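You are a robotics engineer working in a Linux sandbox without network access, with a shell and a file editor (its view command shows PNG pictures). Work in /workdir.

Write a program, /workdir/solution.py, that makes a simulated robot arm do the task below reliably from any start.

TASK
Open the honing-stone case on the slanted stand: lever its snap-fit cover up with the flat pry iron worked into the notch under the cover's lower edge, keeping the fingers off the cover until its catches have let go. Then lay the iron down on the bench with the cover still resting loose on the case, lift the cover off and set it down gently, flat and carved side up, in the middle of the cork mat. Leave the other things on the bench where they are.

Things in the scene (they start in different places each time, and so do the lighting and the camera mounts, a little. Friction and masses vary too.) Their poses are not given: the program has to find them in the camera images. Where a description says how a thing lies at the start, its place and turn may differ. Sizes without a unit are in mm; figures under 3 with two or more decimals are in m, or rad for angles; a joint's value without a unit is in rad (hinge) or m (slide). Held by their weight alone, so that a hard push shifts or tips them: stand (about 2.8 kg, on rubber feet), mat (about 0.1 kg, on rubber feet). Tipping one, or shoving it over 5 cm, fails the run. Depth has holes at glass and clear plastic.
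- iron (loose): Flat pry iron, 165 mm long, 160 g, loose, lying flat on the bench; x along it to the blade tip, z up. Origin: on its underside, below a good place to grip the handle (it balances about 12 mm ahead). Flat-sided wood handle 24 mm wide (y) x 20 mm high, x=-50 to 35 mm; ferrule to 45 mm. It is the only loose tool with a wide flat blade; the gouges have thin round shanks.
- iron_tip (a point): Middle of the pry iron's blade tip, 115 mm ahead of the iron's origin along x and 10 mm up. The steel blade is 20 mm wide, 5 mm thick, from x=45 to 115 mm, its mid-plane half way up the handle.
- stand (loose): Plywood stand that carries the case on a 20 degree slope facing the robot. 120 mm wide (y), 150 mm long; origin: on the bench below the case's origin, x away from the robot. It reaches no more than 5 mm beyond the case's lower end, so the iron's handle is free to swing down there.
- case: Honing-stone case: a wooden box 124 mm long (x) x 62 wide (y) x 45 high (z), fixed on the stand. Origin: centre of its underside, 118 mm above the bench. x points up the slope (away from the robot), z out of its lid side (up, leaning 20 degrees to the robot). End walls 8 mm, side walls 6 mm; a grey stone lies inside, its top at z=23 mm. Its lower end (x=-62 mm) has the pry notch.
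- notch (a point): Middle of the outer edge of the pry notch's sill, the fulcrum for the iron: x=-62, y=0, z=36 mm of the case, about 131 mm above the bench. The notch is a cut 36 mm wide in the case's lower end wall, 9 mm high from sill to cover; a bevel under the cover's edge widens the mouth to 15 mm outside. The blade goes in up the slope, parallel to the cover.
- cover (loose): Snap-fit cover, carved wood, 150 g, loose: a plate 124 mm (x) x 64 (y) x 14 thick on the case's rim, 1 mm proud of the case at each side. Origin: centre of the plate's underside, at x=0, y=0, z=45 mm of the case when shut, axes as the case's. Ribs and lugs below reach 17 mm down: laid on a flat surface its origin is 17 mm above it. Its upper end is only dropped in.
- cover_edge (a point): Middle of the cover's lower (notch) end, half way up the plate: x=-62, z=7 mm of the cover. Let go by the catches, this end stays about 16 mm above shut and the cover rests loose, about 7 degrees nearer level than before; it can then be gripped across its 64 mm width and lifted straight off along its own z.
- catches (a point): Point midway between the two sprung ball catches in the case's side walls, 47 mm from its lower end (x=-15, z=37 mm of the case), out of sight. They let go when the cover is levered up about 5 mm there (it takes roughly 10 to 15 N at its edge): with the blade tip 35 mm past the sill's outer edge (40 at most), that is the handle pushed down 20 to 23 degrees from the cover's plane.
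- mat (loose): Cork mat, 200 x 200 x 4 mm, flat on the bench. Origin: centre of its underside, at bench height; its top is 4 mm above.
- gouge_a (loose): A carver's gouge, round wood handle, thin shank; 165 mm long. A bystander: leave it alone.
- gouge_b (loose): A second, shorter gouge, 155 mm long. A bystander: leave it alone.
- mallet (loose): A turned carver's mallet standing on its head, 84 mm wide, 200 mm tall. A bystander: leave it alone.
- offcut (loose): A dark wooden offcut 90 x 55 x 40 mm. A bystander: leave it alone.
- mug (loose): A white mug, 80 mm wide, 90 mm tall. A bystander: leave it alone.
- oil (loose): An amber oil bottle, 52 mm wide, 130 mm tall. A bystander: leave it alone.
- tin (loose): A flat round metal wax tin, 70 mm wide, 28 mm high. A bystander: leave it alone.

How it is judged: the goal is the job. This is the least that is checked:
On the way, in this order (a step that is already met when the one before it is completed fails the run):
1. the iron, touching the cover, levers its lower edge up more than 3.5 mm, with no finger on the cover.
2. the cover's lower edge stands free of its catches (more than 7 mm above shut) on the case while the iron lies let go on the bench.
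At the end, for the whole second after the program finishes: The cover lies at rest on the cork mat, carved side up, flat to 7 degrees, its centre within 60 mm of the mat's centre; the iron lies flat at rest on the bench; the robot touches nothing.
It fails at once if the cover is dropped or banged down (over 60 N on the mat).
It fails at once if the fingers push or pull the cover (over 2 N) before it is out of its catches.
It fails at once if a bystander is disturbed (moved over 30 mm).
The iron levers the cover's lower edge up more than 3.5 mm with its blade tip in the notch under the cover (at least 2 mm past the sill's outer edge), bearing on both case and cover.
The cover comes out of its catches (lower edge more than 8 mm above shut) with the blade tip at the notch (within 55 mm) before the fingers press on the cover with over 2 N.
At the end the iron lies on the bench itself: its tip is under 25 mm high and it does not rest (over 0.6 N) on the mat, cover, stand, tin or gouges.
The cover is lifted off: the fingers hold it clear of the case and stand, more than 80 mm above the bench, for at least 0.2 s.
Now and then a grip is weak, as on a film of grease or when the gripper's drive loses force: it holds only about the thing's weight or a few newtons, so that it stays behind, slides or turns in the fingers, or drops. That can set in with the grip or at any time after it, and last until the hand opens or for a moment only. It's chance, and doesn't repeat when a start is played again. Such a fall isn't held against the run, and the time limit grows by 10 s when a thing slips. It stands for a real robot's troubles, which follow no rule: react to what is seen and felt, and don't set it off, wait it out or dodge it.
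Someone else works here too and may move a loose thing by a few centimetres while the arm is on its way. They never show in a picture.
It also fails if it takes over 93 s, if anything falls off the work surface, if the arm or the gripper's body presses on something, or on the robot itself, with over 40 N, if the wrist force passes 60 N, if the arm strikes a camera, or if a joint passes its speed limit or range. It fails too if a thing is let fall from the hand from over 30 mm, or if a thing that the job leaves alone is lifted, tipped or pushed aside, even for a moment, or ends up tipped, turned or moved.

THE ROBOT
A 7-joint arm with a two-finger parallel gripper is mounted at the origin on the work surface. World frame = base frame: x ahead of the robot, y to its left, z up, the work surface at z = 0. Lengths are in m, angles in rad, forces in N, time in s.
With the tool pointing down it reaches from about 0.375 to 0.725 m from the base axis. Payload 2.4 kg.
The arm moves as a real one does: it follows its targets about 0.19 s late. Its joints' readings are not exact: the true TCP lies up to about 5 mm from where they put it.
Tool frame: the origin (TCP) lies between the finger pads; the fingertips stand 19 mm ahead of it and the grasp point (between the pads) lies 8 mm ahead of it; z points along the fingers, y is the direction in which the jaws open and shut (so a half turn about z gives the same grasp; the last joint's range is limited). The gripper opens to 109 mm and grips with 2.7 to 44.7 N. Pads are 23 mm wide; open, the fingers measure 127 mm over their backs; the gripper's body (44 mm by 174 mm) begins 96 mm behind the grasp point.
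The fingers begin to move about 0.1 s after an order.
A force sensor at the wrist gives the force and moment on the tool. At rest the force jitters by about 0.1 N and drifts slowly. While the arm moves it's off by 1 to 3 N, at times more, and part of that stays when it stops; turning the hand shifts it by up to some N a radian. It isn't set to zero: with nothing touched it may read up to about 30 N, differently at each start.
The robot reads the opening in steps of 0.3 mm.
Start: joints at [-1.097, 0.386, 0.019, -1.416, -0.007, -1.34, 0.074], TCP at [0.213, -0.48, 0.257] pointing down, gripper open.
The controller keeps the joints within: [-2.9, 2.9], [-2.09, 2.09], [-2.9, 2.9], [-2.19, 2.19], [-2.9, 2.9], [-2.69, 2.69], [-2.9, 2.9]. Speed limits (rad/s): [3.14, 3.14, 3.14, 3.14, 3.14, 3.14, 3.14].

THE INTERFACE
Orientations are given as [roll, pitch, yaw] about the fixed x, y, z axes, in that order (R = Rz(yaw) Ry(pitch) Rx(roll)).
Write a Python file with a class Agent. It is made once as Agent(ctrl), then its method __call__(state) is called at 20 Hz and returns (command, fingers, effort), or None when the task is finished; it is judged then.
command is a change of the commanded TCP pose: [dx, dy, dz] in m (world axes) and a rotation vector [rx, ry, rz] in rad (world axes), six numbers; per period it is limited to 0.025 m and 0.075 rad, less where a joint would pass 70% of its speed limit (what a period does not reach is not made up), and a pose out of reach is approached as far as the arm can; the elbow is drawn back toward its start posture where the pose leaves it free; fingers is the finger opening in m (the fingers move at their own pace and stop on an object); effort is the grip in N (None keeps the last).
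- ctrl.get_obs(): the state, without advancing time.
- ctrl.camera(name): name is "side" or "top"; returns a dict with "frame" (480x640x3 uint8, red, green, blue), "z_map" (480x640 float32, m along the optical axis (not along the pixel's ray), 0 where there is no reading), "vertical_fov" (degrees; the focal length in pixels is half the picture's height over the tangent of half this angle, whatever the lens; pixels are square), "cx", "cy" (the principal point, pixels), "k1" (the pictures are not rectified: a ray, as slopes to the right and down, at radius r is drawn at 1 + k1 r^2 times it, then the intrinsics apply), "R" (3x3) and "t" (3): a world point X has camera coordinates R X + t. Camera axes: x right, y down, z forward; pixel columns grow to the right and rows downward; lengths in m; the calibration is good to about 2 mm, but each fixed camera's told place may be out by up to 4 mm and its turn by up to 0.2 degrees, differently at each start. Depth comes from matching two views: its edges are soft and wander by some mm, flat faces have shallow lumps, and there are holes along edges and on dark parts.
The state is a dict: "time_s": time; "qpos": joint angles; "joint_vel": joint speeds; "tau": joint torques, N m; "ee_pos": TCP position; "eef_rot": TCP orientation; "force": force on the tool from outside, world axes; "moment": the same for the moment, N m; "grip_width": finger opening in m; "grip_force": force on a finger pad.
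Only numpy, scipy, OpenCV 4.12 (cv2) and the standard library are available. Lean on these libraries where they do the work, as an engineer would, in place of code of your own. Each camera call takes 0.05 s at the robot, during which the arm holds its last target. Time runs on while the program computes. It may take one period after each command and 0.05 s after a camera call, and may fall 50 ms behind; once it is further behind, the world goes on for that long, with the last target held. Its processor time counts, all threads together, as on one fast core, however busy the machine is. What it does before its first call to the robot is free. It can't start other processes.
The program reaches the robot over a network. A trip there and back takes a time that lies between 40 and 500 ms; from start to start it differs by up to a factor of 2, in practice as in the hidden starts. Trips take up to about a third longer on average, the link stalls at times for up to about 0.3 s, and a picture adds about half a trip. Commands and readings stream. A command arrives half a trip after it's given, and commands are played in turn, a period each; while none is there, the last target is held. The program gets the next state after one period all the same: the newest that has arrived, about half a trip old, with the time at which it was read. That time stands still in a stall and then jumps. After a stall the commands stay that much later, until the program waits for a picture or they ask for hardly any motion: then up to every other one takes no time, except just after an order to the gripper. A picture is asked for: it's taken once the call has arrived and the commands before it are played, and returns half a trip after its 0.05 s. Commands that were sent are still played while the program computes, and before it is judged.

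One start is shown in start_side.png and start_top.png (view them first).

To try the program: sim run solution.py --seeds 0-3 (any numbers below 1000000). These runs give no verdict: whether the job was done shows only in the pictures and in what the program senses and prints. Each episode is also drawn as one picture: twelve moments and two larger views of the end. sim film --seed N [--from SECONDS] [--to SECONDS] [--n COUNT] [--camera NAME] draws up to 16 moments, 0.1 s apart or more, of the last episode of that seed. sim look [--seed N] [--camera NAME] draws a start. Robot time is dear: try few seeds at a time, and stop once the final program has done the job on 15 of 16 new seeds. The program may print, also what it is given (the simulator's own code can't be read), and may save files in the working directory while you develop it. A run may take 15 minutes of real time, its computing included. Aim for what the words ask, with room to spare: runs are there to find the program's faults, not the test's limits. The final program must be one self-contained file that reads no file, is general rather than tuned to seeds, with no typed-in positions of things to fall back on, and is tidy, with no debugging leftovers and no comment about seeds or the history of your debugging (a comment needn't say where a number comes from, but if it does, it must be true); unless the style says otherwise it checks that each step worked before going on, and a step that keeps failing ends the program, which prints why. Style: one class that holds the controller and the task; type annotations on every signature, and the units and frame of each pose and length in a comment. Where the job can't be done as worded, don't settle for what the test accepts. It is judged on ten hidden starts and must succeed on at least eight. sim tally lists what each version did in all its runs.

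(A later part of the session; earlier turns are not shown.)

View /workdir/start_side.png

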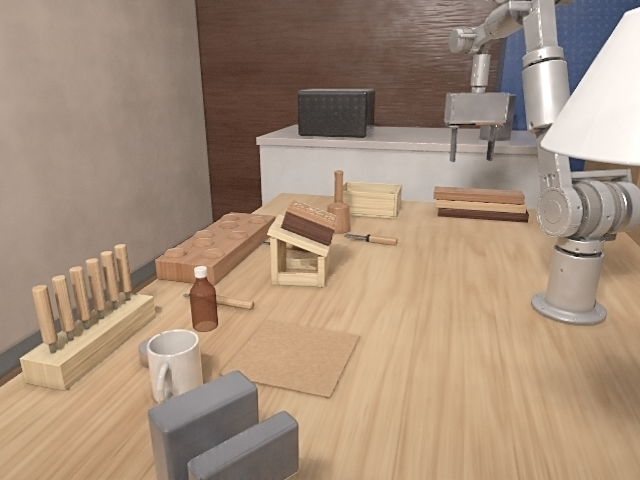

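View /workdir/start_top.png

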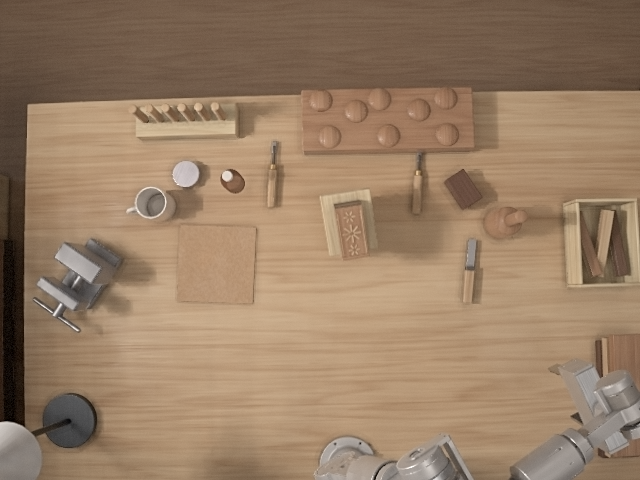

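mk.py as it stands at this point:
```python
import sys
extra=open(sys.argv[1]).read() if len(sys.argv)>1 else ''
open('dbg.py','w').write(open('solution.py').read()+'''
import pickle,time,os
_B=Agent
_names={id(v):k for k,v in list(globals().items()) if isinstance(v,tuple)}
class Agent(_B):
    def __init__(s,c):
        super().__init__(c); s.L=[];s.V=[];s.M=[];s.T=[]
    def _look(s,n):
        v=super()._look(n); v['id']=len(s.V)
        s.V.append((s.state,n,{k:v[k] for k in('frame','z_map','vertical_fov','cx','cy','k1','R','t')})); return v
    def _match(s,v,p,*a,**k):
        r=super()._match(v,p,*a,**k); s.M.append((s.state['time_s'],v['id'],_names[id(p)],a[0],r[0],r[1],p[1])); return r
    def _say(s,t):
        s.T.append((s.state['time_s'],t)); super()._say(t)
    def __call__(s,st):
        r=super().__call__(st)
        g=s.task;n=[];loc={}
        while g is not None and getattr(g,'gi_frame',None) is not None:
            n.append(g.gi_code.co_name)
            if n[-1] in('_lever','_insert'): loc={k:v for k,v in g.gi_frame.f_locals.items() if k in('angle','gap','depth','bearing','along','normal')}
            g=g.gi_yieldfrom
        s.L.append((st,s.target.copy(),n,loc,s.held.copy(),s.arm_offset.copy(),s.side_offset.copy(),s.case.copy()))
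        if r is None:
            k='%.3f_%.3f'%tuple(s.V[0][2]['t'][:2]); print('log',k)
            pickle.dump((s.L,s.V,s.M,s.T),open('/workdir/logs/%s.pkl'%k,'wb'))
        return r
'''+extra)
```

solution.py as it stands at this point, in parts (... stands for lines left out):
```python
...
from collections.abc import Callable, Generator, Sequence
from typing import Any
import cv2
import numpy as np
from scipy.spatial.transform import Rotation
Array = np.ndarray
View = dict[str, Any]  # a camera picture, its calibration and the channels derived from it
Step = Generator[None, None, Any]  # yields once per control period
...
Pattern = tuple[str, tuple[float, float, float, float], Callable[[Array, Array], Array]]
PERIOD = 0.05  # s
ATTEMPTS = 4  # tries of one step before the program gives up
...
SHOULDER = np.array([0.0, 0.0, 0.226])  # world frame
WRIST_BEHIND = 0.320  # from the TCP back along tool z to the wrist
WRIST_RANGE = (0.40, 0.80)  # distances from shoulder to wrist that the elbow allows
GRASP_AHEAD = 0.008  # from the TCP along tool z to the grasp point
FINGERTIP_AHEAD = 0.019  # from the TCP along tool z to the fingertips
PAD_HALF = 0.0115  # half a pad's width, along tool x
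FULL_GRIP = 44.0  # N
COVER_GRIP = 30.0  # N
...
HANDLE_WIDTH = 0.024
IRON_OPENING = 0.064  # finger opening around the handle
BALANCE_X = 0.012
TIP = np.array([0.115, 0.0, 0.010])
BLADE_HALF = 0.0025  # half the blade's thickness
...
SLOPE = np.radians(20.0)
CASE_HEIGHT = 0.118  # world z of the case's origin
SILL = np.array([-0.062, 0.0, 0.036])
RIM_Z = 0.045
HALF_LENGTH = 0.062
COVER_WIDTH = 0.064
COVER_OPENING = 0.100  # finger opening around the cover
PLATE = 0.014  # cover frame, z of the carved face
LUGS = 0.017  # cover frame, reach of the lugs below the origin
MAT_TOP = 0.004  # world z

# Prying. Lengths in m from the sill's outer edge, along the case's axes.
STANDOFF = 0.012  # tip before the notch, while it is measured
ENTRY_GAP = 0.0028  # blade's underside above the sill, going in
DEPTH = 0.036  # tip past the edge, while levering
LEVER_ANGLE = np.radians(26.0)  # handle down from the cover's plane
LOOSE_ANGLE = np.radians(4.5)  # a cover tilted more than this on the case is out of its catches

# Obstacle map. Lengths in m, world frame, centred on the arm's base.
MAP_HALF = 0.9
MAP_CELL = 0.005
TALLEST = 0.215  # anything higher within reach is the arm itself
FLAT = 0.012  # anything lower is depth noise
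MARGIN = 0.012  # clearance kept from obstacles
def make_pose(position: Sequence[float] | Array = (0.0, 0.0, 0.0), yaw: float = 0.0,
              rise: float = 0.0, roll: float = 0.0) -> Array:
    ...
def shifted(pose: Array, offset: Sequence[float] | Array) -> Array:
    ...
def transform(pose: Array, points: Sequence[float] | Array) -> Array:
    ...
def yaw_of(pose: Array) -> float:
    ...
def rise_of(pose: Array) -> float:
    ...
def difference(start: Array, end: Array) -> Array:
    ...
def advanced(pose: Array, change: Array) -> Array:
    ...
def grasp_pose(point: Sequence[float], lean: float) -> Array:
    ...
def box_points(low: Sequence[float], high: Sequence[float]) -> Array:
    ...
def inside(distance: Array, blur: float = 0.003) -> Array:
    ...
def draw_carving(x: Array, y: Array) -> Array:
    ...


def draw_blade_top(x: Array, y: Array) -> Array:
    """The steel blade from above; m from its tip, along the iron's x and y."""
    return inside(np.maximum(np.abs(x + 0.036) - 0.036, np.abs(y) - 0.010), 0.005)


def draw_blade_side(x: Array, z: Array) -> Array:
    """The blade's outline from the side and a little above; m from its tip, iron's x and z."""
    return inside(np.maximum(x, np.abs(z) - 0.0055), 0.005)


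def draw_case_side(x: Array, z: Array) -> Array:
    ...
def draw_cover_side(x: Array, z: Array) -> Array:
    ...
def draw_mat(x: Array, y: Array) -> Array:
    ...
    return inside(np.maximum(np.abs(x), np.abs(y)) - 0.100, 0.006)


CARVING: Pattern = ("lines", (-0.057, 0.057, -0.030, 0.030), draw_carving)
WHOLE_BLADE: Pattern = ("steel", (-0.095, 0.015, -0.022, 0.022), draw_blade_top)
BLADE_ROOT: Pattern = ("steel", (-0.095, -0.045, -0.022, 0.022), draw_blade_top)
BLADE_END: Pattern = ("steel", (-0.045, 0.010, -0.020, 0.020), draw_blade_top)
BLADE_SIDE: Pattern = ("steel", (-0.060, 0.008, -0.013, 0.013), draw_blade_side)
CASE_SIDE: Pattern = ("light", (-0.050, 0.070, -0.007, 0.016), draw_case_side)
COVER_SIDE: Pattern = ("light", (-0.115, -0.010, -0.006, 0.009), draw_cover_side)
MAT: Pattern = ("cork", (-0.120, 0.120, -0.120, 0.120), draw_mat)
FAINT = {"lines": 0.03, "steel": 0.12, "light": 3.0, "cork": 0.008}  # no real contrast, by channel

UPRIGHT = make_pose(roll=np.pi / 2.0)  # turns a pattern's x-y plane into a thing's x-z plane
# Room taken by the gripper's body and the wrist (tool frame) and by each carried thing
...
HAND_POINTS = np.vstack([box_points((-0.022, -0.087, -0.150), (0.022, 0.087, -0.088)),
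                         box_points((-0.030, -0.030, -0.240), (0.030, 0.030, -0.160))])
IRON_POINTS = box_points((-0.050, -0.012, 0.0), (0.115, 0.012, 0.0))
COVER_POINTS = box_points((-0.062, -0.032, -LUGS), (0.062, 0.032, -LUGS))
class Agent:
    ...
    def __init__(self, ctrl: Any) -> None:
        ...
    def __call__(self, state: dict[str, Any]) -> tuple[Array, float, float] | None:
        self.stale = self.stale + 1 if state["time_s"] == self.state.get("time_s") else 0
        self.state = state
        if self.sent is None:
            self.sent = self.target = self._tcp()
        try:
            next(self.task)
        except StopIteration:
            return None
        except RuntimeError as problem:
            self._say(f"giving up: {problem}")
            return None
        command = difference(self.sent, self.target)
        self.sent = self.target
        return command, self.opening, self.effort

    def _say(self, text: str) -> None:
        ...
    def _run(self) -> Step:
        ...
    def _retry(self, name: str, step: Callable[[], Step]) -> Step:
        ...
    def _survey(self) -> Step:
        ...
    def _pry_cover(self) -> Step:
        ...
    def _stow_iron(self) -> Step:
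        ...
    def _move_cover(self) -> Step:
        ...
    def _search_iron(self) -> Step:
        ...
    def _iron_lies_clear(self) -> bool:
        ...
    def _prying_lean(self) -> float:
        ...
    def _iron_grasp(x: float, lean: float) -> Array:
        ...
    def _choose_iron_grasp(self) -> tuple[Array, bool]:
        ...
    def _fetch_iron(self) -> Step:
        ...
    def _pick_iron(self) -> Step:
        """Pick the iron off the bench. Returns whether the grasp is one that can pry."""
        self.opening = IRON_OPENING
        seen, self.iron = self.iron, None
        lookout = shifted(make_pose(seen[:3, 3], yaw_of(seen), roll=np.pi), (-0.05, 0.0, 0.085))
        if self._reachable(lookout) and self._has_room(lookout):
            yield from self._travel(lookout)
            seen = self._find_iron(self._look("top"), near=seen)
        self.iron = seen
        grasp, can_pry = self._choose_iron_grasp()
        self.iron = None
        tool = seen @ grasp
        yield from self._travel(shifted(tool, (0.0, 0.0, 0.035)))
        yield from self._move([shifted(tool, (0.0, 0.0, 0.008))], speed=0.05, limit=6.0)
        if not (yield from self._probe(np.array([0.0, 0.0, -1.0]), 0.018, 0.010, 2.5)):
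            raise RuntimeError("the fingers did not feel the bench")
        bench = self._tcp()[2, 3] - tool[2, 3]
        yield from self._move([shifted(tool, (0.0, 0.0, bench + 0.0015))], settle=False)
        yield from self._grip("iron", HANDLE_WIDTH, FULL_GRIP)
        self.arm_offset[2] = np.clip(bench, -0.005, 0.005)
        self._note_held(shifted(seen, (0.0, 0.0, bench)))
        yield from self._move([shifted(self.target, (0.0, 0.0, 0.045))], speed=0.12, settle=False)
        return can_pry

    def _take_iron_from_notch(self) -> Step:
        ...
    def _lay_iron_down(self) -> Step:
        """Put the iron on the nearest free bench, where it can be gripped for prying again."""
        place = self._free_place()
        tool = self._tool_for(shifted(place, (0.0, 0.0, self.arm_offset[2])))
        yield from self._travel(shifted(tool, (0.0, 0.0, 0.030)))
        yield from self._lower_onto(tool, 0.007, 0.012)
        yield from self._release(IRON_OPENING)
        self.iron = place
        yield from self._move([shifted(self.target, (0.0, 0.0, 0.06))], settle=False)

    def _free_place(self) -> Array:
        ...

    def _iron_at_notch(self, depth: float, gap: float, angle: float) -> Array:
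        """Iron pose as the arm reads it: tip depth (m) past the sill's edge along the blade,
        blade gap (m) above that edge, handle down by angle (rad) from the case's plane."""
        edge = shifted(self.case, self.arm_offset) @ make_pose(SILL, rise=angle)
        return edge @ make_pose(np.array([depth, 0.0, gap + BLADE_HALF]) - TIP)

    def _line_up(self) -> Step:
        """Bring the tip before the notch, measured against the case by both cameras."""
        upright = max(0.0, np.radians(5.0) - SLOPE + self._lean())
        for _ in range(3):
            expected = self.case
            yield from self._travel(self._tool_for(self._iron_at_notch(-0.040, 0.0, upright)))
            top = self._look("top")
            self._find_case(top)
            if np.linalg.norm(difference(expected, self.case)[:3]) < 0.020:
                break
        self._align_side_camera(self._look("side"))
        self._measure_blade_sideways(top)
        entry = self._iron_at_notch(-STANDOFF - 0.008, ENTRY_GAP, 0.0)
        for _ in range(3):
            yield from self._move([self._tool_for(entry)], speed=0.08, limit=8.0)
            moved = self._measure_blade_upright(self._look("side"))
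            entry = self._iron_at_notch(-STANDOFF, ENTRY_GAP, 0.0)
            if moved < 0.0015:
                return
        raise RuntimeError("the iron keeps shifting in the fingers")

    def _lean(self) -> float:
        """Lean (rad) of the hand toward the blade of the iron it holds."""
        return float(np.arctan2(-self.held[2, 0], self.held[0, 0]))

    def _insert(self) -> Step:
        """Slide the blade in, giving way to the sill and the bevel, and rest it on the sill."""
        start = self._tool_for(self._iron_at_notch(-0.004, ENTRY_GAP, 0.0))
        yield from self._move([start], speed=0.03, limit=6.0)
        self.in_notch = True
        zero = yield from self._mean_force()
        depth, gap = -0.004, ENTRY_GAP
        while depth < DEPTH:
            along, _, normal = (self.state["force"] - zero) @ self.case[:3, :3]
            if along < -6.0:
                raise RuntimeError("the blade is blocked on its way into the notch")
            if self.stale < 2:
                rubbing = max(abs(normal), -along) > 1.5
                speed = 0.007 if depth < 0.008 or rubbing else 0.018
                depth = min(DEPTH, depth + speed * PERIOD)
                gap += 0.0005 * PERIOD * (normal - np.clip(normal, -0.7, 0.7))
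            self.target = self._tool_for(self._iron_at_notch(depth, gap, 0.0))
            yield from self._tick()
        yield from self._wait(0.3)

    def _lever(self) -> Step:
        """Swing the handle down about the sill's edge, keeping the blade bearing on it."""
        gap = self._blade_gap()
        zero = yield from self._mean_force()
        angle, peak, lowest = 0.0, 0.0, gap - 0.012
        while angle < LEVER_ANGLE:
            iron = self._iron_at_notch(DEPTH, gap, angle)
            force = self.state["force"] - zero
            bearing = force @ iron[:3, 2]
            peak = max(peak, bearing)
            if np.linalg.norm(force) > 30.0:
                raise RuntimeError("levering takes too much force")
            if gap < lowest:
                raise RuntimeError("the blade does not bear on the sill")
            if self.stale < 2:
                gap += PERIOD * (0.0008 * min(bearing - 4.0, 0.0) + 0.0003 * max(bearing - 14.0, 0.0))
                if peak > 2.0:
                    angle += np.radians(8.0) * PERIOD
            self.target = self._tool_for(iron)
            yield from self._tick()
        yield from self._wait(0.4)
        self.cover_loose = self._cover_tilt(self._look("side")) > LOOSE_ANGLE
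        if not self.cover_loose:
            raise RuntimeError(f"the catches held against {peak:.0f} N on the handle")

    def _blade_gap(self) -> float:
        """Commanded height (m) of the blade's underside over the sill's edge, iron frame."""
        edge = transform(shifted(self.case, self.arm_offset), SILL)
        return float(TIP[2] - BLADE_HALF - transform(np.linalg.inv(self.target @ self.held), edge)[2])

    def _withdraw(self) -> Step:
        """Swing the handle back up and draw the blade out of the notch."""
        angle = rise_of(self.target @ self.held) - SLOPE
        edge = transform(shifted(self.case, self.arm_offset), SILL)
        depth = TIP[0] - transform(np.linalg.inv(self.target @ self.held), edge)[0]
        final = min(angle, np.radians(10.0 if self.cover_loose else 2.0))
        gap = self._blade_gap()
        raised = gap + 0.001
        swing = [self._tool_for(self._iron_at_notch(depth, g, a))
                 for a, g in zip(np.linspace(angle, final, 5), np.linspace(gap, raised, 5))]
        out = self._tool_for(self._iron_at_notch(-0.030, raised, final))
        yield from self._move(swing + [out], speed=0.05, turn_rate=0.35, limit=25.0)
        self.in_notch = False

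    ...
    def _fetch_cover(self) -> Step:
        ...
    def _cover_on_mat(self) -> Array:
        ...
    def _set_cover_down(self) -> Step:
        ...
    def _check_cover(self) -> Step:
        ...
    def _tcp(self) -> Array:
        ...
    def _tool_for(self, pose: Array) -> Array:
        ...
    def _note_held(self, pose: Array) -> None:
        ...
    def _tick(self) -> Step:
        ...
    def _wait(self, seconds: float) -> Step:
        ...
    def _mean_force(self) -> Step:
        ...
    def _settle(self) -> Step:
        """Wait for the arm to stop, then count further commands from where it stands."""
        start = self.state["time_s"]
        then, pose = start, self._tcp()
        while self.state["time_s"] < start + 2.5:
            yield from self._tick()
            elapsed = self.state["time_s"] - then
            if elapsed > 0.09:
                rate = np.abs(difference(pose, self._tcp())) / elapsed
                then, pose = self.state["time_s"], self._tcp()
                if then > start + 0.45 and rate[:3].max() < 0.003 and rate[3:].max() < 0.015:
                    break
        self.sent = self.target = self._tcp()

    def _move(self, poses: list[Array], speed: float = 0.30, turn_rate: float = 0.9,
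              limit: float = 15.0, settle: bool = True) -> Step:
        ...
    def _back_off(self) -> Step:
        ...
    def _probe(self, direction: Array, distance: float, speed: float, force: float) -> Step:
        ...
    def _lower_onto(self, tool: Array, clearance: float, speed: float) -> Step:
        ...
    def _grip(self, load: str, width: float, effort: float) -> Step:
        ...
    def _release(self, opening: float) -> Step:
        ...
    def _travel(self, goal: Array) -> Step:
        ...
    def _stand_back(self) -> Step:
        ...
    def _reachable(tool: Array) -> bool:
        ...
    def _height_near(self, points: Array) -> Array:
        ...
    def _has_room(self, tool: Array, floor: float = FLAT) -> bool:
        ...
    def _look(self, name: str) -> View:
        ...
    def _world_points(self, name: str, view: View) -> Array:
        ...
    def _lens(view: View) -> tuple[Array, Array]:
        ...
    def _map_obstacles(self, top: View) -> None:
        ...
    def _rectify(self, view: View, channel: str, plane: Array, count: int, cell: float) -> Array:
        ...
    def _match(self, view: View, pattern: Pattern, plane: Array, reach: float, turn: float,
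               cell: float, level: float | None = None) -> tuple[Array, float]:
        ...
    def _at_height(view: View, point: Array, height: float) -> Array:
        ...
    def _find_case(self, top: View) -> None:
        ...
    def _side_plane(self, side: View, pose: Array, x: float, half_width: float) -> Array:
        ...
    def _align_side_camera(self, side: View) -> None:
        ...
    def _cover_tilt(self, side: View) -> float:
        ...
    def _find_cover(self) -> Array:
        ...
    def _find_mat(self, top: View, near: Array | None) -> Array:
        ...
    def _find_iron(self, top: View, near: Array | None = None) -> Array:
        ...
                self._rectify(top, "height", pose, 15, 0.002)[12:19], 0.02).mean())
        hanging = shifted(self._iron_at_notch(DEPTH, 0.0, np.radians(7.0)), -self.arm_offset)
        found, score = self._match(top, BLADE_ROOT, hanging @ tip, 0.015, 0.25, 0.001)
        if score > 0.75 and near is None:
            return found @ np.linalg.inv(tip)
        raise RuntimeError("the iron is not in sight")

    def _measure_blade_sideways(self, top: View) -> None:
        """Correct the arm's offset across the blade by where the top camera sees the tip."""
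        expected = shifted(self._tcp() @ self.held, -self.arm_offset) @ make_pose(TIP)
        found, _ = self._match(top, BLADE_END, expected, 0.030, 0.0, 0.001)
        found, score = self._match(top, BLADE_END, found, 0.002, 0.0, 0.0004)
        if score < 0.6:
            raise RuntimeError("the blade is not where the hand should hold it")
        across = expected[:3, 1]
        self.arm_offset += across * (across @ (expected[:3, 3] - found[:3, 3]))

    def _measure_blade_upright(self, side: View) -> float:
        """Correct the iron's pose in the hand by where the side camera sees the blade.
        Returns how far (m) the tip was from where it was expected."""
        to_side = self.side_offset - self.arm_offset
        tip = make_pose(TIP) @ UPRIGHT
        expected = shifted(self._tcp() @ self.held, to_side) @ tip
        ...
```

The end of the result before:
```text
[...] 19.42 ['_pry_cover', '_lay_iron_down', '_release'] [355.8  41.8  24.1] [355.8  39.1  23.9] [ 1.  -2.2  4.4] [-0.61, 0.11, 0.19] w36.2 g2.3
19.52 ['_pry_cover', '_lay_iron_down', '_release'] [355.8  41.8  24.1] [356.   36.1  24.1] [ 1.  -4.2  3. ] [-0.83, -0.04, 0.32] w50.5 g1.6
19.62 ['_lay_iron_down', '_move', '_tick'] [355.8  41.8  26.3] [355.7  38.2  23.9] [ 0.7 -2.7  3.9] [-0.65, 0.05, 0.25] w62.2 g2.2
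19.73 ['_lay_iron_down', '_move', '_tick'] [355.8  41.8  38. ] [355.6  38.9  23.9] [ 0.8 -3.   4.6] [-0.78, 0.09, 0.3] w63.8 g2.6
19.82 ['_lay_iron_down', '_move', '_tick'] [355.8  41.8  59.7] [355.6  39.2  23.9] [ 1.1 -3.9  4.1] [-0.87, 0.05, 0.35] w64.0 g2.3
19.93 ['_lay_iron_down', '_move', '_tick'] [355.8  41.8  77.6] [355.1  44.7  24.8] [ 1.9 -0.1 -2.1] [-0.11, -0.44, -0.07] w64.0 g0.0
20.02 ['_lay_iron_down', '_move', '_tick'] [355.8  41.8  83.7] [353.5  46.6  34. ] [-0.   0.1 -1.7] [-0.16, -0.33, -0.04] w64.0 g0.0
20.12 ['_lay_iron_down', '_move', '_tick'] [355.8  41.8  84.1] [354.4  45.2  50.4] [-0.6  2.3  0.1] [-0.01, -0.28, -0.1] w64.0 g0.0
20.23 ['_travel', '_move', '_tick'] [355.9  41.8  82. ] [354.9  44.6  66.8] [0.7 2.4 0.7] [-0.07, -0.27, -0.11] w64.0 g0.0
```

```bash
cd /workdir; cat > ed.py <<'E'
import re
s=open('solution.py').read()
def rep(a,b):
    global s
    assert s.count(a)==1,(s.count(a),a); s=s.replace(a,b)
def fn(name,new):
    global s
    m=re.search(r'^( *)def %s\(.*?(?=^\1(?:def |@|# ---)|^[A-Za-z]|\Z)'%name,s,re.S|re.M); assert m,name
    tail=len(m.group(0))-len(m.group(0).rstrip('\n'))
    s=s[:m.start()]+(new.strip('\n')+'\n'*tail if new else '')+s[m.end():]
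def save(): open('solution.py','w').write(s.rstrip('\n')+'\n')
E
cat > e1.py <<'E'
from ed import *
fn('draw_blade_side','')
rep('BLADE_SIDE: Pattern = ("steel", (-0.060, 0.008, -0.013, 0.013), draw_blade_side)\n','')
fn('_measure_blade_upright','')
fn('_measure_blade_sideways','''
    def _measure_blade(self, top: View) -> None:
        """Compare the tip with where the top camera sees it: a difference across the blade is
        the arm's offset, one along it is the iron's place in the hand."""
        expected = shifted(self._tcp() @ self.held, -self.arm_offset) @ make_pose(TIP)
        found, _ = self._match(top, BLADE_END, expected, 0.030, 0.0, 0.001)
        found, score = self._match(top, BLADE_END, found, 0.002, 0.0, 0.0004)
        if score < 0.6:
            raise RuntimeError("the blade is not where the hand should hold it")
        along, across, _ = transform(np.linalg.inv(expected), found[:3, 3])
        self.arm_offset -= across * expected[:3, 1]
        self._correct_held(make_pose((along, 0.0, 0.0)))
''')
fn('_line_up','''
    def _line_up(self) -> Step:
        """Find the tip against the case: from above by camera, in height by touch."""
        # With the hand about upright, it does not hide the blade from the top camera.
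        upright = max(0.0, self._lean() - SLOPE + np.radians(3.0))
        turn = make_pose(TIP, rise=upright) @ make_pose(-TIP)
        for _ in range(3):
            expected = self.case
            iron = self._iron_at_notch(-0.025, COVER_TOP + 0.012, 0.0) @ turn
            yield from self._travel(self._tool_for(iron))
            top = self._look("top")
            self._find_case(top)
            if np.linalg.norm(difference(expected, self.case)[:3]) < 0.015:
                break
        self._align_side_camera(self._look("side"))
        self._measure_blade(top)

        yield from self._move_blade([(-0.010, COVER_TOP + 0.012), (0.009, COVER_TOP + 0.012),
                                     (0.009, COVER_TOP + 0.005)])
        felt = yield from self._probe(-self.case[:3, 2], 0.018, 0.006, 1.5)
        raised = COVER_TOP - self._blade_place(self._tcp())[1]
        # A tip that sits higher in the hand also looks further back from above.
        slide = raised * np.tan(SLOPE + upright)
        pivot = np.array([BALANCE_X, 0.0, TIP[2]])
        self._correct_held(make_pose(pivot + (slide, 0.0, 0.0), rise=raised / (TIP[0] - BALANCE_X))
                           @ make_pose(-pivot))
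        if not felt:
            raise RuntimeError("the blade did not feel the cover")
        yield from self._move_blade([(0.006, COVER_TOP + 0.005), (-STANDOFF, COVER_TOP + 0.005),
                                     (-STANDOFF, ENTRY_GAP), (-0.004, ENTRY_GAP)])

    def _move_blade(self, places: list[tuple[float, float]]) -> Step:
        """Move the blade, parallel to the case, through (depth, gap) places (m from the sill)."""
        path = [self._tool_for(self._iron_at_notch(depth, gap, 0.0)) for depth, gap in places]
        yield from self._move(path, speed=0.05, turn_rate=0.5, limit=8.0)

    def _correct_held(self, change: Array) -> None:
        """Move the iron in the hand by a pose in its own frame; too much calls for a new grip."""
        self.held = self.held @ change
        slip = difference(self.held_as_gripped, self.held)
        if np.linalg.norm(slip[:3]) > 0.018 or np.linalg.norm(slip[3:]) > np.radians(6.0):
            raise RuntimeError("the iron has slipped in the fingers")
''')
rep('''        start = self._tool_for(self._iron_at_notch(-0.004, ENTRY_GAP, 0.0))
        yield from self._move([start], speed=0.03, limit=6.0)
''','')
rep('giving way to the sill and the bevel, and rest it on the sill.','giving way to the sill and the bevel.')
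fn('_blade_gap','''
    def _blade_place(self, tool: Array) -> tuple[float, float]:
        """Depth and gap (m), as in _iron_at_notch, of the blade held at a TCP pose."""
        edge = transform(shifted(self.case, self.arm_offset), SILL)
        x, _, z = transform(np.linalg.inv(tool @ self.held), edge)
        return float(TIP[0] - x), float(TIP[2] - BLADE_HALF - z)
''')
rep('''        gap = self._blade_gap()
        zero''','''        _, gap = self._blade_place(self.target)
        zero''')
rep('''        edge = transform(shifted(self.case, self.arm_offset), SILL)
        depth = TIP[0] - transform(np.linalg.inv(self.target @ self.held), edge)[0]
''','''        depth, gap = self._blade_place(self.target)
''')
rep('''        gap = self._blade_gap()
        raised = gap + 0.001''','''        raised = gap + 0.002''')
rep('STANDOFF = 0.012  # tip before the notch, while it is measured\n',"COVER_TOP = RIM_Z + PLATE - SILL[2]  # the shut cover's carved face\nSTANDOFF = 0.010  # tip before the notch, on its way down to it\n")
rep('0.018, 0.010, 2.5)','0.018, 0.009, 2.0)')
rep('bench + 0.0015))], settle=False)','bench + 0.003))], speed=0.05, settle=False)')
rep('self._lower_onto(tool, 0.007, 0.012)','self._lower_onto(tool, 0.005, 0.007)')
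rep('''            yield from self._tick()
        yield from self._back_off()

    def _grip''','''            yield from self._tick()
        yield from self._back_off()
        self.target = shifted(self.target, -0.001 * down)
        yield from self._wait(0.3)

    def _grip''')
rep('''        self.sent = self.target = self._tcp()

    def _move(''','''        error = difference(self.target, self._tcp())
        if np.linalg.norm(error[:3]) > 0.002 or np.linalg.norm(error[3:]) > 0.01:
            self.sent = self.target = self._tcp()

    def _move(''')
rep('Wait for the arm to stop, then count further commands from where it stands.','Wait for the arm to stop. If it fell short, count commands from where it stands.')
save()
E
python3 e1.py; python3 mk.py; sim run dbg.py --seeds 1; python3 an.py - pmfv | cut -c1-190
```

View /workdir/pics/a.png

```text
seed 1: ran (41.13 s, 0.33 s of it while the program computed)
  peaks (forces smoothed over 0.04 s; joint_speed as a share of its limit): {'wrist_N': 8.12, 'joint_speed': 0.4}
  printed:
      0.0 s  surveying the bench
      0.0 s  prying the cover loose
     30.2 s  laying the iron down
     38.0 s  setback: the iron does not lie clear on the bench
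     38.5 s  laying the iron down
     38.5 s  setback: there is no room to grip the iron
     38.9 s  laying the iron down
     38.9 s  setback: there is no room to grip the iron
     39.3 s  laying the iron down
     39.3 s  setback: there is no room to grip the iron
     39.8 s  giving up: laying the iron down failed 4 times, last because there is no room to grip the iron
    log 0.030_0.589
seed 1 drawn, picture: /workdir/pics/film_9_1.png
1 run
0.00 _survey [ 214.4 -478.8  254.9] [0. 0. 0.] w108.9 g0 held [0. 0. 0.] -0.0 ao [0. 0. 0.] so [0. 0. 0.]
0.03 _pry_cover/_fetch_iron/_pick_iron/_travel/_move [ 214.4 -478.8  254.9] [ 0.1 -0.1 -0.3] w108.9 g0 held [0. 0. 0.] -0.0 ao [0. 0. 0.] so [0. 0. 0.]
3.33 _pry_cover/_fetch_iron/_pick_iron/_travel/_move/_settle [453.6 266.9 117.1] [-0.6  0.6 -2.2] w64.0 g0 held [0. 0. 0.] -0.0 ao [0. 0. 0.] so [0. 0. 0.]
4.13 _pry_cover/_fetch_iron/_pick_iron/_travel/_move [452.3 268.7  87.5] [ 0.2  0.9 -0.5] w64.0 g0 held [0. 0. 0.] -0.0 ao [0. 0. 0.] so [0. 0. 0.]
5.33 _pry_cover/_fetch_iron/_pick_iron/_travel/_move/_settle [517.9 269.8  70.5] [-0.   0.4  0. ] w64.0 g0 held [0. 0. 0.] -0.0 ao [0. 0. 0.] so [0. 0. 0.]
5.83 _pry_cover/_fetch_iron/_pick_iron/_move [520.2 271.   57.6] [ 0.4  0.3 -0.1] w64.0 g0 held [0. 0. 0.] -0.0 ao [0. 0. 0.] so [0. 0. 0.]
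6.52 _pry_cover/_fetch_iron/_pick_iron/_move/_settle [520.1 271.6  39. ] [ 0.5  0.3 -0.3] w64.0 g0 held [0. 0. 0.] -0.0 ao [0. 0. 0.] so [0. 0. 0.]
7.03 _pry_cover/_fetch_iron/_pick_iron/_probe [519.3 271.3  30.3] [ 0.7  0.9 -0.1] w64.0 g0 held [0. 0. 0.] -0.0 ao [0. 0. 0.] so [0. 0. 0.]
7.92 _pry_cover/_fetch_iron/_pick_iron/_probe/_back_off [519.6 271.4  24.9] [0.7 0.3 2.8] w64.0 g1 held [0. 0. 0.] -0.0 ao [0. 0. 0.] so [0. 0. 0.]
7.97 _pry_cover/_fetch_iron/_pick_iron/_move [519.6 271.4  24.8] [1.1 0.2 4.4] w64.0 g2 held [0. 0. 0.] -0.0 ao [0. 0. 0.] so [0. 0. 0.]
8.22 _pry_cover/_fetch_iron/_pick_iron/_grip/_wait [519.6 271.4  24.9] [0.1 0.  3.7] w64.0 g2 held [0. 0. 0.] -0.0 ao [0. 0. 0.] so [0. 0. 0.]
9.03 _pry_cover/_fetch_iron/_pick_iron/_move [519.5 271.7  27.5] [ 0.4  0.6 -2.2] w23.7 g44 held [-1.3  0.  29.5] 30.0 ao [0.  0.  2.6] so [0. 0. 0.]
9.78 _pry_cover/_line_up/_travel/_move [520.1 271.1  64.2] [-0.1  0.3 -1.2] w23.7 g44 held [-1.3  0.  29.5] 30.0 ao [0.  0.  2.6] so [0. 0. 0.]
11.88 _pry_cover/_line_up/_travel/_move/_settle [377.5  56.  138.6] [-0.6  1.6 -1.6] w23.7 g44 held [-1.3  0.  29.5] 30.0 ao [0.  0.  2.6] so [0. 0. 0.]
12.53 _pry_cover/_line_up/_move_blade/_move [376.3  50.3 118.7] [ 0.1  0.9 -1. ] w23.7 g44 held [ 1.8 -0.  27.7] 30.0 ao [ 1.1 -5.5  2.6] so [-0.3 -0.1  0.9]
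13.99 _pry_cover/_line_up/_move_blade/_move/_settle [396.9  48.7 148. ] [ 1.1  0.8 -1.4] w23.7 g44 held [ 1.8 -0.  27.7] 30.0 ao [ 1.1 -5.5  2.6] so [-0.3 -0.1  0.9]
14.49 _pry_cover/_line_up/_probe [400.9  48.9 143.9] [ 0.1  1.  -1.6] w23.7 g44 held [ 1.8 -0.  27.7] 30.0 ao [ 1.1 -5.5  2.6] so [-0.3 -0.1  0.9]
16.24 _pry_cover/_line_up/_probe/_back_off [404.1  50.  136. ] [-0.5  1.1  0.6] w23.7 g44 held [ 1.8 -0.  27.7] 30.0 ao [ 1.1 -5.5  2.6] so [-0.3 -0.1  0.9]
16.29 _pry_cover/_line_up/_move_blade/_move [404.2  50.1 135.7] [-0.4  1.1  1.1] w23.7 g44 held [ 4.5  0.  26.7] 32.1 ao [ 1.1 -5.5  2.6] so [-0.3 -0.1  0.9]
17.64 _pry_cover/_line_up/_move_blade/_move/_settle [388.8  47.1 116.4] [-0.2  1.  -2.4] w23.7 g44 held [ 4.5  0.  26.7] 32.1 ao [ 1.1 -5.5  2.6] so [-0.3 -0.1  0.9]
18.14 _pry_cover/_insert/_mean_force [395.3  48.4 115.1] [ 0.3  0.7 -1.9] w23.7 g44 held [ 4.5  0.  26.7] 32.1 ao [ 1.1 -5.5  2.6] so [-0.3 -0.1  0.9]
18.32 _pry_cover/_insert [395.5  48.4 115.2] [ 0.2  0.7 -1.6] w23.7 g44 held [ 4.5  0.  26.7] 32.1 ao [ 1.1 -5.5  2.6] so [-0.3 -0.1  0.9]
21.64 _pry_cover/_insert/_wait [428.4  54.9 127.4] [ 0.5  1.  -1.6] w23.7 g44 held [ 4.5  0.  26.7] 32.1 ao [ 1.1 -5.5  2.6] so [-0.3 -0.1  0.9]
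21.94 _pry_cover/_lever/_mean_force [432.   55.6 128.7] [ 0.1  0.7 -1.9] w23.7 g44 held [ 4.5  0.  26.7] 32.1 ao [ 1.1 -5.5  2.6] so [-0.3 -0.1  0.9]
22.14 _pry_cover/_lever [432.3  55.7 128.8] [ 0.3  1.1 -2.1] w23.7 g44 held [ 4.5  0.  26.7] 32.1 ao [ 1.1 -5.5  2.6] so [-0.3 -0.1  0.9]
26.79 _pry_cover/_lever/_wait [444.1  58.6  96.6] [-3.5  0.2  1.1] w23.7 g44 held [ 4.5  0.  26.7] 32.1 ao [ 1.1 -5.5  2.6] so [-0.3 -0.1  0.9]
27.19 _pry_cover/_withdraw/_move [445.3  58.7  94.5] [-2.7  0.5  0.6] w23.7 g44 held [ 4.5  0.  26.7] 32.1 ao [ 1.1 -5.5  2.6] so [-0.3 -0.1  0.9]
29.75 _pry_cover/_withdraw/_move/_settle [386.   46.5  83.8] [ 0.4  0.9 -1.5] w23.7 g44 held [ 4.5  0.  26.7] 32.1 ao [ 1.1 -5.5  2.6] so [-0.3 -0.1  0.9]
30.25 _stow_iron/_lay_iron_down/_travel/_move [380.1  45.3  80.3] [ 0.2  1.1 -1.5] w23.7 g44 held [ 4.5  0.  26.7] 32.1 ao [ 1.1 -5.5  2.6] so [-0.3 -0.1  0.9]
31.80 _stow_iron/_lay_iron_down/_travel/_move/_settle [353.   20.6  80.4] [ 0.3  0.7 -2.2] w23.7 g44 held [ 4.5  0.  26.7] 32.1 ao [ 1.1 -5.5  2.6] so [-0.3 -0.1  0.9]
32.40 _stow_iron/_lay_iron_down/_lower_onto/_move [350.7  20.7  57.9] [ 0.4  0.8 -2.1] w23.7 g44 held [ 4.5  0.  26.7] 32.1 ao [ 1.1 -5.5  2.6] so [-0.3 -0.1  0.9]
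33.30 _stow_iron/_lay_iron_down/_lower_onto/_move/_settle [350.5  20.7  38.1] [ 1.   0.7 -1.4] w23.7 g44 held [ 4.5  0.  26.7] 32.1 ao [ 1.1 -5.5  2.6] so [-0.3 -0.1  0.9]
33.80 _stow_iron/_lay_iron_down/_lower_onto [350.5  20.7  32.7] [ 0.5  0.8 -1.9] w23.7 g44 held [ 4.5  0.  26.7] 32.1 ao [ 1.1 -5.5  2.6] so [-0.3 -0.1  0.9]
35.10 _stow_iron/_lay_iron_down/_lower_onto/_back_off [350.4  20.7  25.7] [1.1 1.2 2.3] w23.7 g44 held [ 4.5  0.  26.7] 32.1 ao [ 1.1 -5.5  2.6] so [-0.3 -0.1  0.9]
35.15 _stow_iron/_lay_iron_down/_lower_onto/_wait [350.4  20.7  25.7] [1.4 1.1 4.3] w23.7 g44 held [ 4.5  0.  26.7] 32.1 ao [ 1.1 -5.5  2.6] so [-0.3 -0.1  0.9]
35.45 _stow_iron/_lay_iron_down/_release [350.3  20.7  25.6] [2.4 1.1 6.5] w23.7 g44 held [ 4.5  0.  26.7] 32.1 ao [ 1.1 -5.5  2.6] so [-0.3 -0.1  0.9]
35.89 _stow_iron/_lay_iron_down/_move [350.1  20.9  25.9] [0.1 1.  0. ] w55.3 g0 held [ 4.5  0.  26.7] 32.1 ao [ 1.1 -5.5  2.6] so [-0.3 -0.1  0.9]
36.48 _stow_iron/_stand_back/_move [350.   20.1  65.7] [ 0.8  0.3 -0.2] w64.0 g0 held [ 4.5  0.  26.7] 32.1 ao [ 1.1 -5.5  2.6] so [-0.3 -0.1  0.9]
37.55 _stow_iron/_stand_back/_move/_settle [310.2  20.2 241.6] [0.2 2.1 0.3] w64.0 g0 held [ 4.5  0.  26.7] 32.1 ao [ 1.1 -5.5  2.6] so [-0.3 -0.1  0.9]
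38.05 _wait [299.7  17.6 260.1] [ 0.7  1.3 -0.1] w64.0 g0 held [ 4.5  0.  26.7] 32.1 ao [ 1.1 -5.5  2.6] so [-0.3 -0.1  0.9]
39.77  [299.2  17.7 260. ] [ 0.7  1.3 -0.1] w64.0 g0 held [ 4.5  0.  26.7] 32.1 ao [ 1.1 -5.5  2.6] so [-0.3 -0.1  0.9]
0.0 0 CARVING 0.74 [-52.8 -11.6] 10.3
0.0 0 CARVING 0.78 [1. 0.] 1.7
0.0 0 CARVING 0.81 [-0.4 -0.4] 0.0
0.0 0 MAT 0.94 [ -61.7 -238.8] 3.2
0.0 0 WHOLE_BLADE 0.94 [168.9 259.5] -4.5
0.0 0 WHOLE_BLADE 0.96 [-1.  1.] 0.0
4.1 1 WHOLE_BLADE 0.96 [0. 0.] 0.0
4.1 1 WHOLE_BLADE 0.96 [-0. -1.] -2.3
12.5 2 CARVING 0.75 [-51.2  -9.3] 10.3
12.5 2 CARVING 0.80 [-1. -0.] 1.7
12.5 2 CARVING 0.80 [ 0. -0.] 0.0
12.5 3 CASE_SIDE 0.99 [0. 1.] -0.0
12.5 3 CASE_SIDE 0.98 [0. 0.] -0.0
12.5 2 BLADE_END 0.94 [4. 6.] -0.0
12.5 2 BLADE_END 0.94 [-0.4 -0.4] -0.0
27.2 4 COVER_SIDE 0.87 [2. 2.] -1.0
38.0 5 WHOLE_BLADE 0.95 [ 0. 32.] 0.0
38.0 5 WHOLE_BLADE 0.96 [-1.1  1.9] 3.4
38.5 6 CARVING 0.69 [-49.6  -7. ] 10.3
38.5 6 CARVING 0.76 [-1. -0.] 1.7
38.5 6 CARVING 0.78 [0.  0.4] 0.0
38.5 6 WHOLE_BLADE 0.95 [ 0. 32.] 0.0
38.5 6 WHOLE_BLADE 0.96 [-1.1  1.9] 3.4
38.9 7 CARVING 0.70 [-47.6  -6.6] 10.3
38.9 7 CARVING 0.78 [-1. -0.] 1.7
38.9 7 CARVING 0.78 [0. 0.] 0.0
38.9 7 WHOLE_BLADE 0.95 [ 0. 32.] 0.0
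38.9 7 WHOLE_BLADE 0.96 [-1.1  1.9] 3.4
39.3 8 CARVING 0.71 [-47.6  -6.6] 10.3
39.3 8 CARVING 0.77 [-1. -0.] 1.7
39.3 8 CARVING 0.78 [ 0.4 -0. ] 0.0
39.3 8 WHOLE_BLADE 0.95 [ 0. 32.] 0.0
39.3 8 WHOLE_BLADE 0.96 [-1.1  1.9] 3.4
18.44 {'depth': -2.9, 'gap': 2.8, 'along': 0.0, 'normal': 0.4} [-0.06, -0.13, -0.13] q4 -1.84 q6 -1.10 w23.7
18.59 {'depth': -1.9, 'gap': 2.8, 'along': -0.2, 'normal': -0.1} [-0.06, -0.13, -0.14] q4 -1.83 q6 -1.10 w23.7
18.74 {'depth': -0.8, 'gap': 2.8, 'along': -0.1, 'normal': -0.1} [-0.05, -0.13, -0.14] q4 -1.83 q6 -1.10 w23.7
18.89 {'depth': 0.2, 'gap': 2.8, 'along': -0.1, 'normal': 0.0} [-0.05, -0.13, -0.14] q4 -1.83 q6 -1.10 w23.7
19.04 {'depth': 1.3, 'gap': 2.8, 'along': -0.2, 'normal': -0.3} [-0.05, -0.13, -0.13] q4 -1.83 q6 -1.10 w23.7
19.19 {'depth': 2.3, 'gap': 2.8, 'along': -0.1, 'normal': -0.1} [-0.05, -0.14, -0.13] q4 -1.82 q6 -1.10 w23.7
19.34 {'depth': 3.4, 'gap': 2.8, 'along': 0.0, 'normal': -0.5} [-0.05, -0.14, -0.14] q4 -1.82 q6 -1.11 w23.7
19.49 {'depth': 4.4, 'gap': 2.8, 'along': 0.2, 'normal': -0.2} [-0.04, -0.13, -0.13] q4 -1.82 q6 -1.11 w23.7
19.64 {'depth': 5.5, 'gap': 2.8, 'along': -0.3, 'normal': 0.2} [-0.05, -0.13, -0.13] q4 -1.81 q6 -1.11 w23.7
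19.79 {'depth': 6.5, 'gap': 2.8, 'along': -0.1, 'normal': -0.5} [-0.05, -0.13, -0.13] q4 -1.81 q6 -1.11 w23.7
19.94 {'depth': 7.5, 'gap': 2.8, 'along': -0.1, 'normal': -0.3} [-0.05, -0.13, -0.13] q4 -1.81 q6 -1.12 w23.7
20.09 {'depth': 9.1, 'gap': 2.8, 'along': -0.3, 'normal': -0.6} [-0.05, -0.14, -0.13] q4 -1.80 q6 -1.12 w23.7
20.24 {'depth': 11.8, 'gap': 2.8, 'along': -0.4, 'normal': -0.3} [-0.06, -0.12, -0.13] q4 -1.80 q6 -1.12 w23.7
20.38 {'depth': 14.5, 'gap': 2.8, 'along': 0.6, 'normal': -0.3} [-0.05, -0.13, -0.13] q4 -1.79 q6 -1.12 w23.7
20.54 {'depth': 17.2, 'gap': 2.8, 'along': 0.6, 'normal': 0.2} [-0.05, -0.14, -0.13] q4 -1.79 q6 -1.13 w23.7
20.69 {'depth': 20.0, 'gap': 2.8, 'along': -0.2, 'normal': 0.4} [-0.05, -0.13, -0.13] q4 -1.78 q6 -1.13 w23.7
20.84 {'depth': 22.7, 'gap': 2.8, 'along': -0.0, 'normal': -0.1} [-0.05, -0.13, -0.13] q4 -1.77 q6 -1.14 w23.7
20.99 {'depth': 25.4, 'gap': 2.8, 'along': 0.2, 'normal': -0.6} [-0.05, -0.14, -0.14] q4 -1.76 q6 -1.14 w23.7
21.14 {'depth': 28.1, 'gap': 2.8, 'along': -0.3, 'normal': -0.7} [-0.05, -0.12, -0.13] q4 -1.75 q6 -1.15 w23.7
21.29 {'depth': 30.8, 'gap': 2.8, 'along': 0.4, 'normal': -0.4} [-0.04, -0.13, -0.13] q4 -1.74 q6 -1.16 w23.7
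21.43 {'depth': 33.5, 'gap': 2.8, 'along': 0.1, 'normal': 0.1} [-0.05, -0.15, -0.13] q4 -1.74 q6 -1.16 w23.7
21.59 {'depth': 36.0, 'gap': 2.8, 'along': 0.2, 'normal': -0.2} [-0.05, -0.14, -0.14] q4 -1.73 q6 -1.17 w23.7
21.74 {'depth': 36.0, 'gap': 2.8, 'along': 0.2, 'normal': -0.2} [-0.05, -0.13, -0.13] q4 -1.72 q6 -1.17 w23.7
21.89 {'depth': 36.0, 'gap': 2.8, 'along': 0.2, 'normal': -0.2} [-0.05, -0.14, -0.13] q4 -1.71 q6 -1.18 w23.7
22.04 {'gap': 2.8} [-0.05, -0.14, -0.12] q4 -1.71 q6 -1.18 w23.7
22.18 {'gap': 2.5, 'angle': 0.0, 'bearing': 0.1} [-0.05, -0.14, -0.13] q4 -1.71 q6 -1.18 w23.7
22.34 {'gap': 2.0, 'angle': 0.0, 'bearing': -0.0} [-0.05, -0.13, -0.13] q4 -1.71 q6 -1.18 w23.7
22.49 {'gap': 1.5, 'angle': 0.0, 'bearing': 0.4} [-0.05, -0.14, -0.14] q4 -1.71 q6 -1.18 w23.7
22.64 {'gap': 1.1, 'angle': 0.0, 'bearing': 0.5} [-0.05, -0.13, -0.13] q4 -1.71 q6 -1.18 w23.7
22.79 {'gap': 0.6, 'angle': 0.0, 'bearing': 0.2} [-0.05, -0.14, -0.13] q4 -1.71 q6 -1.18 w23.7
22.94 {'gap': 0.2, 'angle': 0.0, 'bearing': 0.2} [-0.04, -0.15, -0.13] q4 -1.71 q6 -1.17 w23.7
23.09 {'gap': -0.3, 'angle': 0.0, 'bearing': 0.2} [-0.05, -0.14, -0.11] q4 -1.71 q6 -1.17 w23.7
23.24 {'gap': -0.7, 'angle': 0.0, 'bearing': 0.3} [-0.04, -0.14, -0.14] q4 -1.71 q6 -1.17 w23.7
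23.39 {'gap': -1.1, 'angle': 0.0, 'bearing': 1.1} [-0.04, -0.1, -0.13] q4 -1.71 q6 -1.17 w23.7
23.54 {'gap': -1.4, 'angle': 0.4, 'bearing': 2.3} [-0.07, -0.01, -0.14] q4 -1.71 q6 -1.17 w23.7
23.68 {'gap': -1.5, 'angle': 1.6, 'bearing': 3.0} [-0.07, 0.08, -0.13] q4 -1.71 q6 -1.17 w23.7
23.83 {'gap': -1.5, 'angle': 2.8, 'bearing': 6.3} [-0.15, -0.01, -0.12] q4 -1.71 q6 -1.16 w23.7
23.98 {'gap': -1.5, 'angle': 4.0, 'bearing': 8.1} [0.03, -0.04, -0.12] q4 -1.73 q6 -1.14 w23.7
24.14 {'gap': -1.5, 'angle': 5.2, 'bearing': 8.1} [-0.06, -0.07, -0.13] q4 -1.75 q6 -1.11 w23.7
24.29 {'gap': -1.5, 'angle': 6.4, 'bearing': 7.7} [-0.06, -0.07, -0.14] q4 -1.77 q6 -1.08 w23.7
24.44 {'gap': -1.5, 'angle': 7.6, 'bearing': 7.2} [-0.07, -0.07, -0.14] q4 -1.78 q6 -1.05 w23.7
24.58 {'gap': -1.5, 'angle': 8.8, 'bearing': 6.5} [-0.05, -0.07, -0.13] q4 -1.80 q6 -1.02 w23.7
24.74 {'gap': -1.5, 'angle': 10.0, 'bearing': 5.9} [-0.05, -0.08, -0.14] q4 -1.82 q6 -0.99 w23.7
24.89 {'gap': -1.5, 'angle': 11.2, 'bearing': 5.0} [-0.07, -0.03, -0.15] q4 -1.84 q6 -0.96 w23.7
25.03 {'gap': -1.6, 'angle': 12.4, 'bearing': 3.7} [-0.08, -0.03, -0.15] q4 -1.86 q6 -0.93 w23.7
25.18 {'gap': -1.6, 'angle': 13.6, 'bearing': 3.0} [-0.15, -0.01, -0.17] q4 -1.88 q6 -0.90 w23.7
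25.34 {'gap': -1.8, 'angle': 14.8, 'bearing': 2.3} [-0.25, 0.02, -0.22] q4 -1.90 q6 -0.86 w23.7
25.49 {'gap': -2.0, 'angle': 16.0, 'bearing': 1.8} [-0.35, 0.09, -0.25] q4 -1.92 q6 -0.83 w23.7
25.63 {'gap': -2.3, 'angle': 17.2, 'bearing': 2.3} [-0.35, 0.09, -0.29] q4 -1.93 q6 -0.80 w23.7
25.78 {'gap': -2.5, 'angle': 18.4, 'bearing': 2.2} [-0.37, 0.09, -0.28] q4 -1.95 q6 -0.77 w23.7
25.94 {'gap': -2.8, 'angle': 19.6, 'bearing': 2.0} [-0.39, 0.16, -0.31] q4 -1.97 q6 -0.74 w23.7
26.08 {'gap': -2.9, 'angle': 20.8, 'bearing': 2.9} [-0.34, 0.37, -0.29] q4 -1.99 q6 -0.71 w23.7
26.24 {'gap': -3.0, 'angle': 22.0, 'bearing': 3.1} [-0.32, 0.52, -0.26] q4 -2.01 q6 -0.67 w23.7
26.39 {'gap': -3.0, 'angle': 23.2, 'bearing': 4.0} [-0.32, 0.65, -0.25] q4 -2.03 q6 -0.64 w23.7
26.54 {'gap': -3.0, 'angle': 24.4, 'bearing': 4.0} [-0.29, 0.77, -0.23] q4 -2.05 q6 -0.60 w23.7
26.69 {'gap': -3.0, 'angle': 25.6, 'bearing': 5.2} [-0.22, 0.71, -0.19] q4 -2.06 q6 -0.57 w23.7
26.80 {'gap': -3.0, 'angle': 26.0, 'bearing': 5.3} [-0.14, 0.59, -0.16] q4 -2.08 q6 -0.54 w23.7
26.99 {'gap': -3.0, 'angle': 26.0, 'bearing': 5.3} [-0.11, 0.56, -0.15] q4 -2.10 q6 -0.50 w23.7
27.14 {'gap': -3.0, 'angle': 26.0, 'bearing': 5.3} [-0.09, 0.54, -0.13] q4 -2.10 q6 -0.49 w23.7
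```

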